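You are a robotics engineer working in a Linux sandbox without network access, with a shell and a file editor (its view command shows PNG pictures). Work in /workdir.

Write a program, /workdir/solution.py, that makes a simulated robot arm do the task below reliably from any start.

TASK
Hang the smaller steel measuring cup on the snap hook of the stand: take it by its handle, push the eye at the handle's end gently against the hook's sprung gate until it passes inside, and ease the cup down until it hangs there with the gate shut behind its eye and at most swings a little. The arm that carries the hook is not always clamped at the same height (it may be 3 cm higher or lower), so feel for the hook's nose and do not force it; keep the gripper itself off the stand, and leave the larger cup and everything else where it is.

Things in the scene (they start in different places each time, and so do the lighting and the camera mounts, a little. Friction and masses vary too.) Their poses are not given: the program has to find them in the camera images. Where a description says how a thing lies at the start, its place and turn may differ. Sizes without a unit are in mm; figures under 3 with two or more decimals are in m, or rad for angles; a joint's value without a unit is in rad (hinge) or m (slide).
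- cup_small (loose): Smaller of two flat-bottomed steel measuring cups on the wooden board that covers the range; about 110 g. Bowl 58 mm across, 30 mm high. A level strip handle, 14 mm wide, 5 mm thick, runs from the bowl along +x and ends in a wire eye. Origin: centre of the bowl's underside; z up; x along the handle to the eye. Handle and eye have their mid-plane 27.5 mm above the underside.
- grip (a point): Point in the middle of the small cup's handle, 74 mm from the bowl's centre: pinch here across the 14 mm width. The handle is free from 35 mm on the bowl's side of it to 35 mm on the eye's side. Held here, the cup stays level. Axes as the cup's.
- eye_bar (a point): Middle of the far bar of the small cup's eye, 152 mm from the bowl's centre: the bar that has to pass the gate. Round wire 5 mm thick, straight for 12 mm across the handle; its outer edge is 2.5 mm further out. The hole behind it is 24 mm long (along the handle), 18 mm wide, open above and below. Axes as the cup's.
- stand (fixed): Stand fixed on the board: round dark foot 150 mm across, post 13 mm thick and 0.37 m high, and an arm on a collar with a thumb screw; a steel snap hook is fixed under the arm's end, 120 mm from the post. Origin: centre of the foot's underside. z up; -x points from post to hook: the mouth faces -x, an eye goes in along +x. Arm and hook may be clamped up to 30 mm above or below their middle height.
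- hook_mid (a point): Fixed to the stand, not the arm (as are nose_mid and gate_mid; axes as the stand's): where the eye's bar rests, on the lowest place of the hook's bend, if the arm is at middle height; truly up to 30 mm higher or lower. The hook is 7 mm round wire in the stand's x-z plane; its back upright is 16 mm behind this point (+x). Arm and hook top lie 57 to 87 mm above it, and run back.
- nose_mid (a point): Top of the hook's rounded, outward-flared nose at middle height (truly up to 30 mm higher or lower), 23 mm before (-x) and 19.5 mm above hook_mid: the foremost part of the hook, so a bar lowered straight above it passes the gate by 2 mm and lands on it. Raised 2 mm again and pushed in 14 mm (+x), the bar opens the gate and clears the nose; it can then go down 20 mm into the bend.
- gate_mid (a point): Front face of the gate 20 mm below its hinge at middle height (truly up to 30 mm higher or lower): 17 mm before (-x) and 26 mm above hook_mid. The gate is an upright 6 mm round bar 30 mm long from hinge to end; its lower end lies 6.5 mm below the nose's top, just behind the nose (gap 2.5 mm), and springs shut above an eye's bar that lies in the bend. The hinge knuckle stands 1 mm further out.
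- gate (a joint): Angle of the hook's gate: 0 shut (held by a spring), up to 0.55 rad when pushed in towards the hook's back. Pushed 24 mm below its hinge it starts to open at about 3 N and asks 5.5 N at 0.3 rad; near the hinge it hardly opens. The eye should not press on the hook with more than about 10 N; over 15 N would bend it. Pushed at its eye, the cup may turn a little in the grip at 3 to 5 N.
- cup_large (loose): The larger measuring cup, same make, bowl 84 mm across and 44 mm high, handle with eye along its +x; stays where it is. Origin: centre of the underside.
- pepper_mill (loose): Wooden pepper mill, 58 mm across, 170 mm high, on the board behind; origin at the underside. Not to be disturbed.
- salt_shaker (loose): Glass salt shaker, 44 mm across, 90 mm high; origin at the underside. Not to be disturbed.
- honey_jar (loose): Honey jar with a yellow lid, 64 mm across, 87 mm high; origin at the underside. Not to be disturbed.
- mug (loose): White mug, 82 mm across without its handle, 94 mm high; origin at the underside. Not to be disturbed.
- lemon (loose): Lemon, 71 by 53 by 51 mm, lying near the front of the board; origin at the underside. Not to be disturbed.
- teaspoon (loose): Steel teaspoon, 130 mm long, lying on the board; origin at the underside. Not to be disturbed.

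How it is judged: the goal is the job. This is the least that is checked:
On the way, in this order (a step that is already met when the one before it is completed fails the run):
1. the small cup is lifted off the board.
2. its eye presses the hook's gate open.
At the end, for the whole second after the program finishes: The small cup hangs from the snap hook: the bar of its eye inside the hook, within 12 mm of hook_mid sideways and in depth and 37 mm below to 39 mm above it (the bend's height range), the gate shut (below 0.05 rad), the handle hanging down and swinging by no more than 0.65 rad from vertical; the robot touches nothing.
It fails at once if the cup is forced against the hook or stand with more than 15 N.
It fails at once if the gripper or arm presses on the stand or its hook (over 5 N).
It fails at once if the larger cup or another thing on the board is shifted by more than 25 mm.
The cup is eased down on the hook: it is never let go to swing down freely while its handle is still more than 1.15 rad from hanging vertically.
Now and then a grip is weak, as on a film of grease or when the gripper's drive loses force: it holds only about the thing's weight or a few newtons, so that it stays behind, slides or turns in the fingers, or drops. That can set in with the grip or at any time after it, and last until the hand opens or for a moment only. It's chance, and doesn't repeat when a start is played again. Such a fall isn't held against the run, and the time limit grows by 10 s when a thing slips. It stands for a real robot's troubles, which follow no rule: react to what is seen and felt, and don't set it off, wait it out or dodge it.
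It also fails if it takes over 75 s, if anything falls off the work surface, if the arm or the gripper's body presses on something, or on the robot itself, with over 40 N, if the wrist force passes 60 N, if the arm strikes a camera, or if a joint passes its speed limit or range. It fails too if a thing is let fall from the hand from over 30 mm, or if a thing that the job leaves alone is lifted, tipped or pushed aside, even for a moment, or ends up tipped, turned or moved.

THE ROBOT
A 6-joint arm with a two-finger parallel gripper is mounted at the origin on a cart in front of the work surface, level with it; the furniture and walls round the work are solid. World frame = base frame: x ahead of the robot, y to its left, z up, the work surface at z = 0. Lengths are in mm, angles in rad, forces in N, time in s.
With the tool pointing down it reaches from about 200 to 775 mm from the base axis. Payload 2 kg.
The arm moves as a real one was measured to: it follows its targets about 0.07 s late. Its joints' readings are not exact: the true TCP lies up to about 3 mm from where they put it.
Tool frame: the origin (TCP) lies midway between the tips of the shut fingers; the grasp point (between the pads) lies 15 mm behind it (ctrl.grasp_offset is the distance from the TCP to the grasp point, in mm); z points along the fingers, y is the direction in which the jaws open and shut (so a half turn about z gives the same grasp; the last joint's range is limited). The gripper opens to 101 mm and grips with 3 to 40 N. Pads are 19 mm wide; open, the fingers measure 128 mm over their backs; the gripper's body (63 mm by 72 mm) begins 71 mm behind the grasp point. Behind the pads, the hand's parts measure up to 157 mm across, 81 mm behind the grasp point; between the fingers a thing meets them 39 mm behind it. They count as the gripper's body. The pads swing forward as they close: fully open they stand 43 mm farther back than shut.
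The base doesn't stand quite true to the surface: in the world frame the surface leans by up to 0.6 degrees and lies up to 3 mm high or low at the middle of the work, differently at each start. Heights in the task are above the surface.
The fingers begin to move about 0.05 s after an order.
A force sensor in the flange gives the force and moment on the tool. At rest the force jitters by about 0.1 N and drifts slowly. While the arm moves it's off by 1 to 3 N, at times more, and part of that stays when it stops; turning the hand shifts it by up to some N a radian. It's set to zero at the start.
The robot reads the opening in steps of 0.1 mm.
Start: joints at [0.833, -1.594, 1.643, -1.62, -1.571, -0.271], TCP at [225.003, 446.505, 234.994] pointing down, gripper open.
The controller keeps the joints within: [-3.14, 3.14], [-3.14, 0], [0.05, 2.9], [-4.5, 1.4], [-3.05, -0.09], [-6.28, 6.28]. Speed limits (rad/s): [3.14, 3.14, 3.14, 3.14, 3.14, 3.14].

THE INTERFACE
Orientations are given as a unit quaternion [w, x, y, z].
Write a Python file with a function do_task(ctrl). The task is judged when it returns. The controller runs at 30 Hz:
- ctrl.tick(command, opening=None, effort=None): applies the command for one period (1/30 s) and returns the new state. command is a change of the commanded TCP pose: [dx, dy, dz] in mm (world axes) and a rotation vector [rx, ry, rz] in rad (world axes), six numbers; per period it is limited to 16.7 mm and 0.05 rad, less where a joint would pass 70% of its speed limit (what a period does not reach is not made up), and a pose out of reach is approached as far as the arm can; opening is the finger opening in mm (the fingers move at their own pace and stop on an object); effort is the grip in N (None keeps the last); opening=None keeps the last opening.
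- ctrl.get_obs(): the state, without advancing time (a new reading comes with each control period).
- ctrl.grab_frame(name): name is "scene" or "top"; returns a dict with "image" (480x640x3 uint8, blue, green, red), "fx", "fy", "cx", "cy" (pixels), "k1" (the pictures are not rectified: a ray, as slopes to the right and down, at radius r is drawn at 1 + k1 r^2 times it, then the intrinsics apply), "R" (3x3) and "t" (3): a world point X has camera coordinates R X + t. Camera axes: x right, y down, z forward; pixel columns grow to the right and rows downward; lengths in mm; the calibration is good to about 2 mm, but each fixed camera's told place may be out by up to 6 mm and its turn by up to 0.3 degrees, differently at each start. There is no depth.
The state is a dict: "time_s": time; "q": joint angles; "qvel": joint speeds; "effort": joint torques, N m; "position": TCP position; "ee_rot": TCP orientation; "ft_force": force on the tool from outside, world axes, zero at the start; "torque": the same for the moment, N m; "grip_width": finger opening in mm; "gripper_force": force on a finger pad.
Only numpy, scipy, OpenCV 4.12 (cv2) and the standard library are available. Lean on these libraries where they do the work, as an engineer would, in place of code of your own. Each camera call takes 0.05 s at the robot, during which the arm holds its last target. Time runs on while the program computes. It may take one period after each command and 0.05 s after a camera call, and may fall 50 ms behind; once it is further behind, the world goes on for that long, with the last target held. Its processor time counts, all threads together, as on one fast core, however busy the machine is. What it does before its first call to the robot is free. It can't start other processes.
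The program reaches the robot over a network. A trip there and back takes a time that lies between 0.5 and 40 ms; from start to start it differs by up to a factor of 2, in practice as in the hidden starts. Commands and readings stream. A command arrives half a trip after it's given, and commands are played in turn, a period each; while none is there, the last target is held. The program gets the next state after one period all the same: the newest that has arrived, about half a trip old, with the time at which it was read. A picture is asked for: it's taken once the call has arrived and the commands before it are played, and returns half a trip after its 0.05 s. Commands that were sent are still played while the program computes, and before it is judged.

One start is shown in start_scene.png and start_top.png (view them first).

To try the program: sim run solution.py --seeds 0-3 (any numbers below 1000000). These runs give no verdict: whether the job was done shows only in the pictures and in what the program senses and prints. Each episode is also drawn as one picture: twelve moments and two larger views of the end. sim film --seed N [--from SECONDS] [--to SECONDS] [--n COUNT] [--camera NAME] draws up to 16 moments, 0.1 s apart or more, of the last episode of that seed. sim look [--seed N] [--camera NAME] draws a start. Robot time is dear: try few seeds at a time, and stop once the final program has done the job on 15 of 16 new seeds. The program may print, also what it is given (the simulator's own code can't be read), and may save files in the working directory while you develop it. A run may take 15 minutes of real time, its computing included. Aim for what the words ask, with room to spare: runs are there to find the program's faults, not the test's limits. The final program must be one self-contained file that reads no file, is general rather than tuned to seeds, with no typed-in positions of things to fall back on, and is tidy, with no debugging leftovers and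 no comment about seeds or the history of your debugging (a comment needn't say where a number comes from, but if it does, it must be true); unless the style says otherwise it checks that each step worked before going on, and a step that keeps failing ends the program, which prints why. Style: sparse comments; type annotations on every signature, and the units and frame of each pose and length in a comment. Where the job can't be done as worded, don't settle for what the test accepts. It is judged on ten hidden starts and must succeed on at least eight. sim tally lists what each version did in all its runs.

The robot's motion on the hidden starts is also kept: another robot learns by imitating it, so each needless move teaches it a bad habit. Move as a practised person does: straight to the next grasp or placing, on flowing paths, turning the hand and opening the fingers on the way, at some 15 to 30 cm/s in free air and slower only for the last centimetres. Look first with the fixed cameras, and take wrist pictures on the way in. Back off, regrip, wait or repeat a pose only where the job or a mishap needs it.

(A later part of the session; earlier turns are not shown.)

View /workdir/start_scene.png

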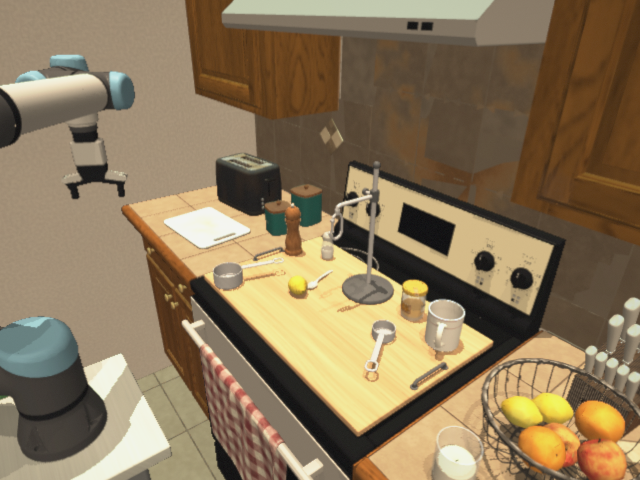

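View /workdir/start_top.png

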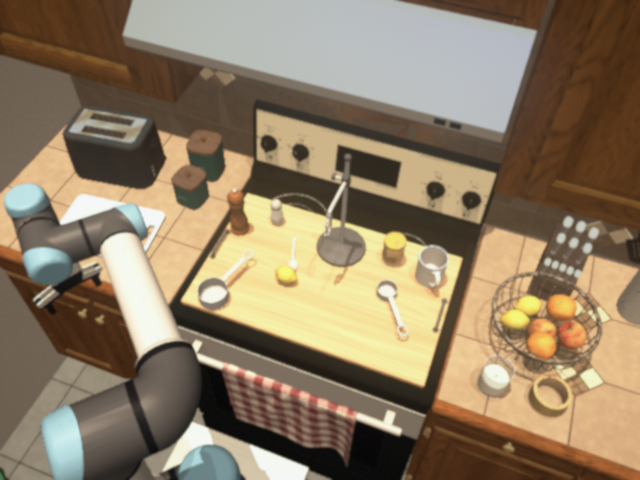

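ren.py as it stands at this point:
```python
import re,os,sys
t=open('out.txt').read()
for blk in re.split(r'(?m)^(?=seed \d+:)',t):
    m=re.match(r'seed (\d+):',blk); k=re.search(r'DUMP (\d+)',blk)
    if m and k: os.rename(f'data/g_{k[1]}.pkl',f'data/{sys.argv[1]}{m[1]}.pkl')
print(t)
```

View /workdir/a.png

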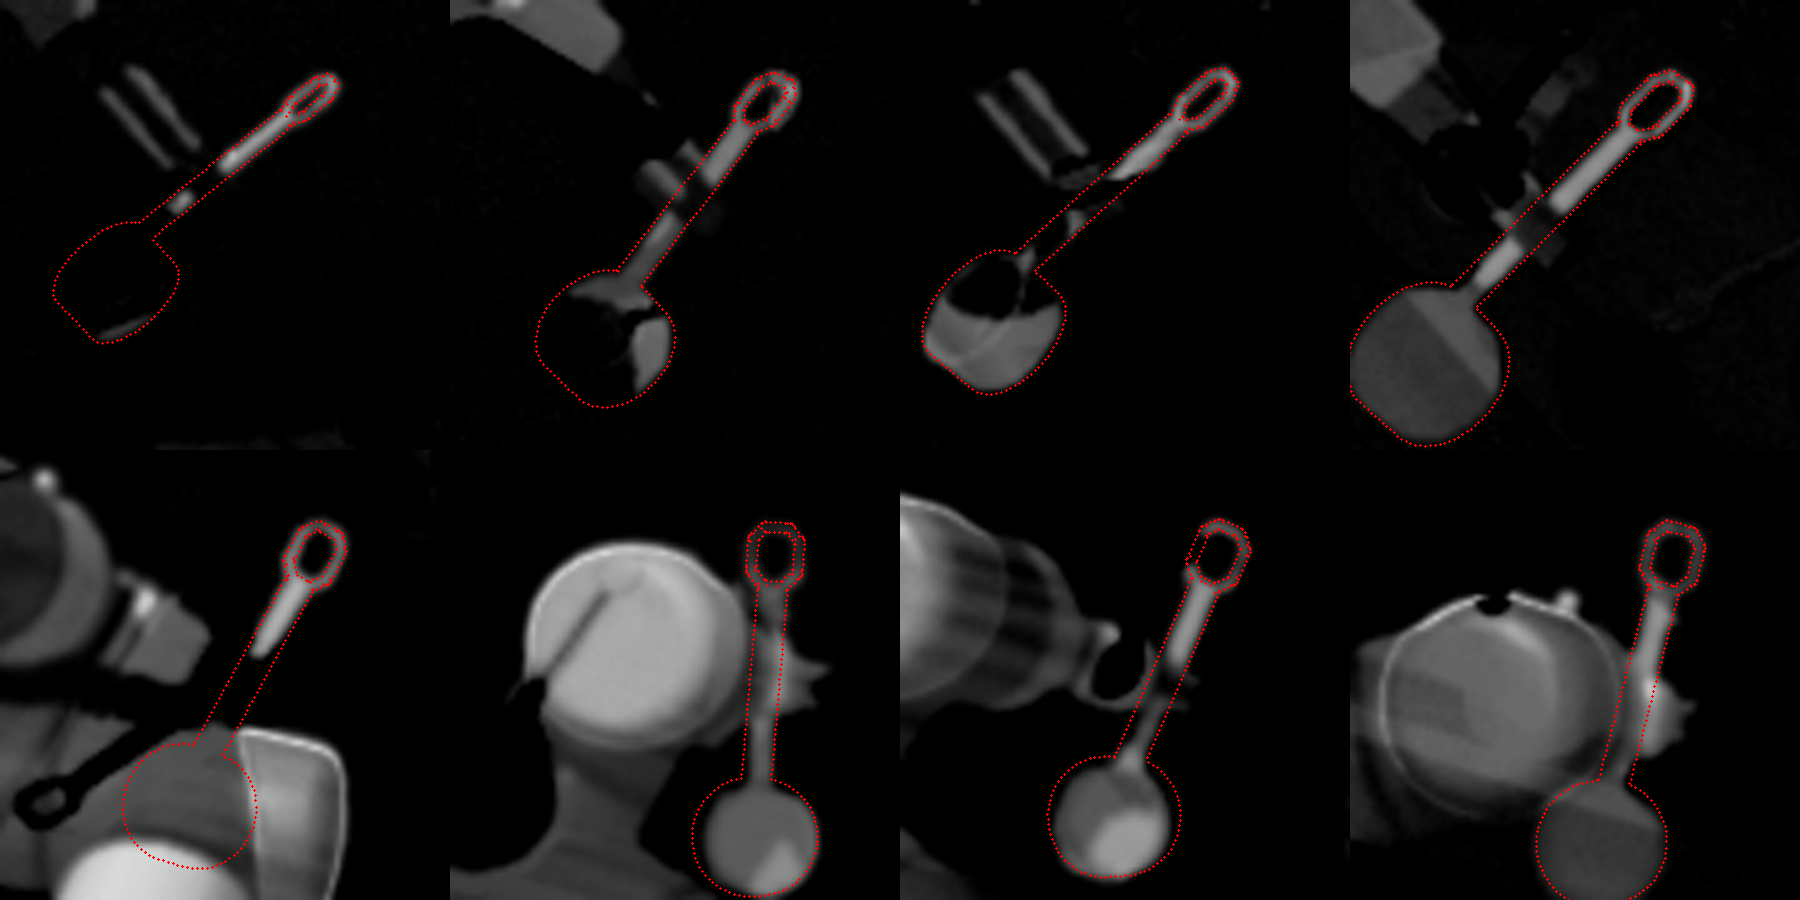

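```bash
cd /workdir; cat > go.sh <<'E'
cat solution.py tail.py $2 > dev.py; sim run dev.py --seeds $1 > out.txt; python3 ren.py r | grep -v -e DUMP -e 'printed:' | sed 's/(forces smoothed.*limit)//'
E
cat > pl.py <<'E'
import pickle,sys,numpy as np,cv2
rows=[]
for s in sys.argv[1:]:
    L,F=pickle.load(open(f'data/r{s}.pkl','rb')); k=next(i for i,l in enumerate(L) if l[0]=='feel_nose'); f0=np.mean([l[2] for l in L[k-1:k+2]],0); L=L[k:k+360]
    im=np.full((300,1800,3),255,'u1'); x=np.arange(len(L))*5
    for v in range(-10,11,2): cv2.line(im,(0,150-v*14),(1800,150-v*14),(220,220,220) if v else (120,120,120))
    for j,c in enumerate(((0,0,255),(0,160,0),(255,0,0))):
        cv2.polylines(im,[np.c_[x,[150-14*(l[2]-f0)[j] for l in L]].astype('i4')],0,c,2)
        cv2.polylines(im,[np.c_[x,[150-4*l[1][j] for l in L]].astype('i4')],0,c,1)
    cv2.polylines(im,[np.c_[x,[299-l[3]['gripper_force']*2 for l in L]].astype('i4')],0,(0,0,0),1)
    for i in range(len(L)):
        if i==0 or L[i][0]!=L[i-1][0]: cv2.line(im,(x[i],0),(x[i],300),0); cv2.putText(im,s+' '+L[i][0],(x[i]+3,14),0,.5,0)
    rows.append(im)
cv2.imwrite('a.png',np.vstack(rows))
E
sh go.sh 0-3; python3 pl.py 0 1 2 3
```

View /workdir/a.png

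```text
seed 0: ran (15.07 s, 0.23 s of it while the program computed)
  peaks : {'wrist_N': 5.01, 'joint_speed': 0.46}
    held [1.55 1.58] [-43.6   4.6  33.4] [-48.  -0.  30.] -0.013
    nose [-23.   -0.   17.2]
    held [1.44 1.23] [-0.1  1.8  4.2] [0. 0. 5.] -0.008
    seat True 1.037037037037038
seed 1: ran (10.4 s, 0.21 s of it while the program computed)
  peaks : {'wrist_N': 3.0, 'joint_speed': 0.24}
    held [1.5  0.83] [-43.7   5.1  27.4] [-48.   0.  30.] 0.01
    Traceback (most recent call last):
      File "/workdir/dev.py", line 548, in do_task
        try: _real(s)
             ~~~~~^^^
      File "/workdir/dev.py", line 521, in do_task
        job.feel_nose()
        ~~~~~~~~~~~~~^^
      File "/workdir/dev.py", line 484, in feel_nose
        raise Setback("no nose")
    program.Setback: no nose
    
seed 2: ran (15.18 s, 0.23 s of it while the program computed)
  peaks : {'wrist_N': 5.04, 'joint_speed': 0.44}
    held [1.65 1.18] [-40.9   8.6  25. ] [-48.  -0.  30.] 0.008
    nose [-23.   -0.   18.6]
    held [1.61 1.16] [-0.2 -0.2  4.2] [0. 0. 5.] 0.01
    seat True 3.7037037037036953
seed 3: ran (14.17 s, 0.22 s of it while the program computed)
  peaks : {'wrist_N': 5.44, 'joint_speed': 0.43}
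    held [1.75 1.22] [-40.7  -4.3  29.6] [-48.   0.  30.] -0.003
    nose [-23.   -0.   19.8]
    held [1.61 1.05] [-0.4  0.2  5.3] [0. 0. 5.] -0.001
    seat True 4.296296296296305
seed 0 drawn, picture: /workdir/pics/film_25_0.png
seed 1 drawn, picture: /workdir/pics/film_25_1.png
seed 2 drawn, picture: /workdir/pics/film_25_2.png
seed 3 drawn, picture: /workdir/pics/film_25_3.png
4 run
```

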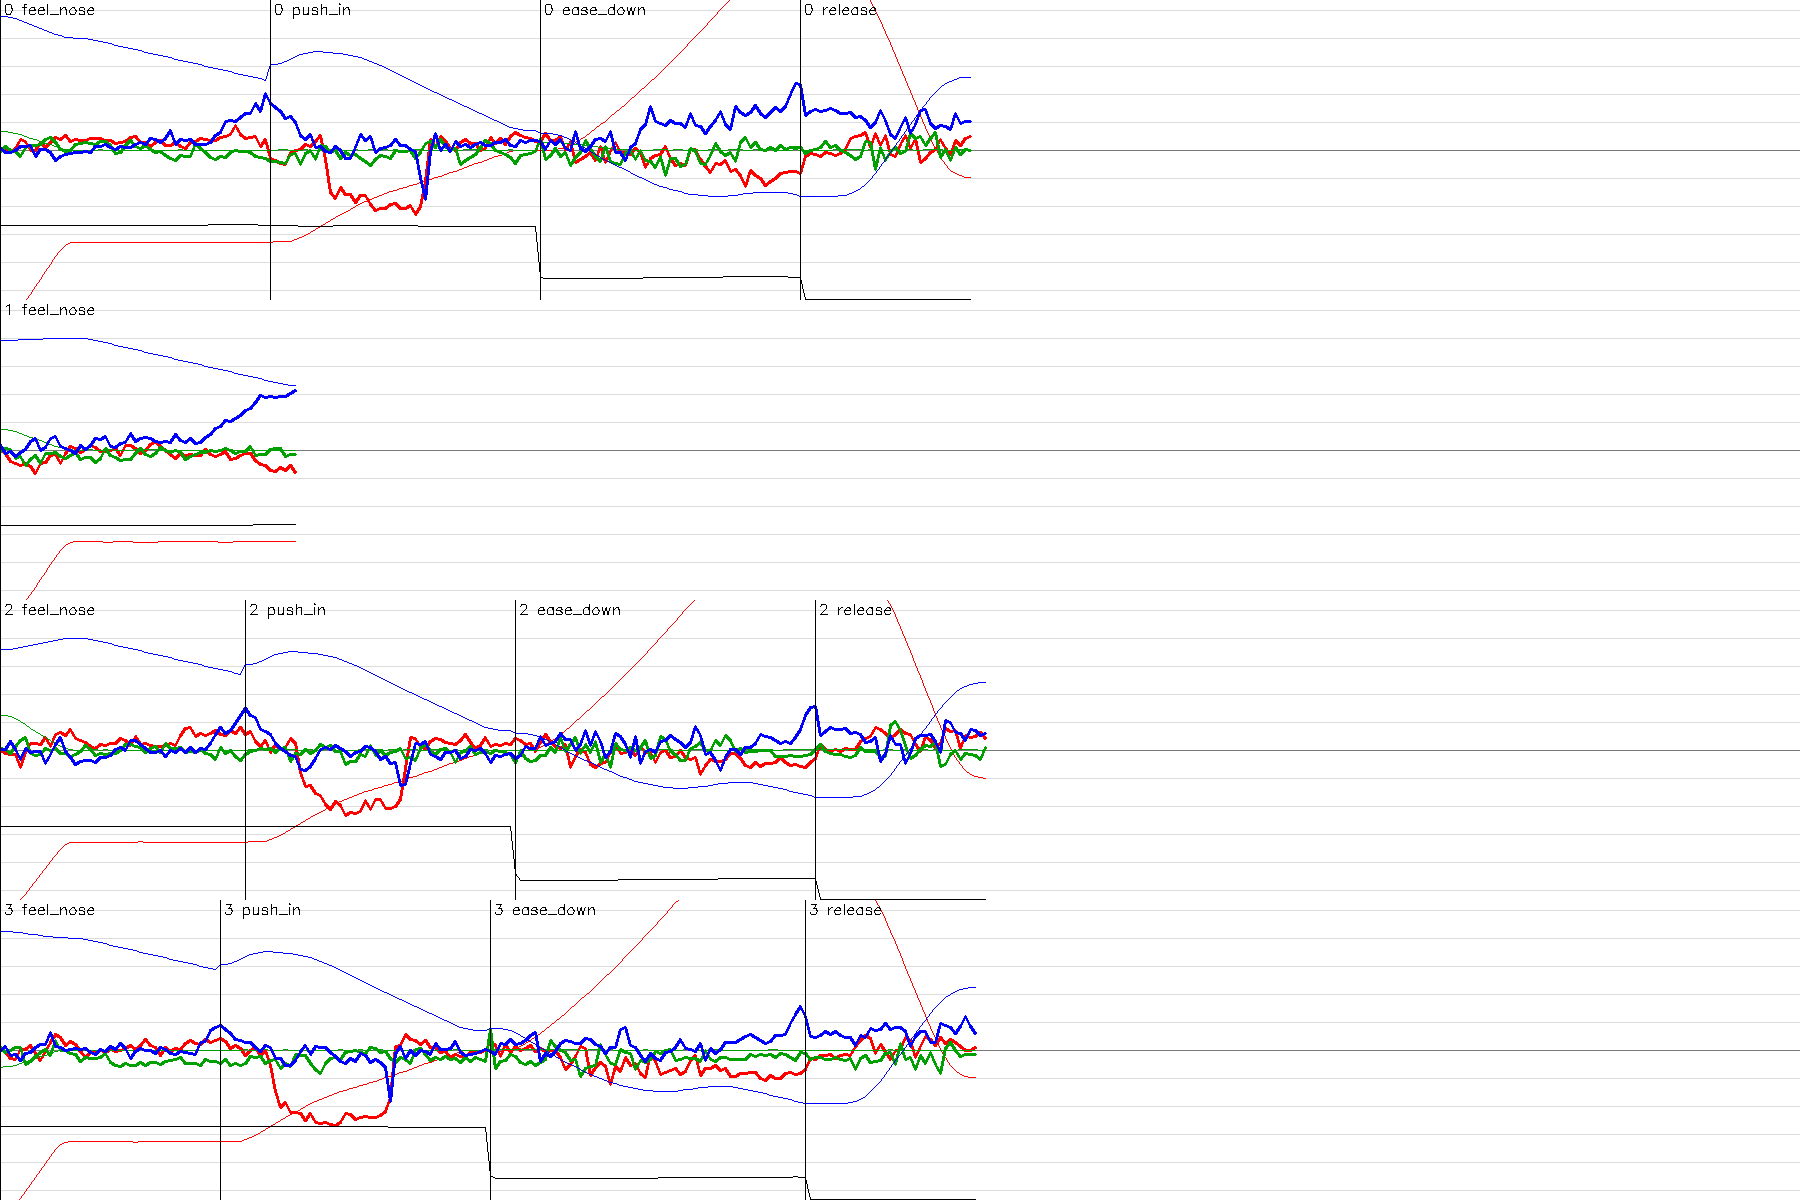

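View /workdir/pics/film_25_3.png

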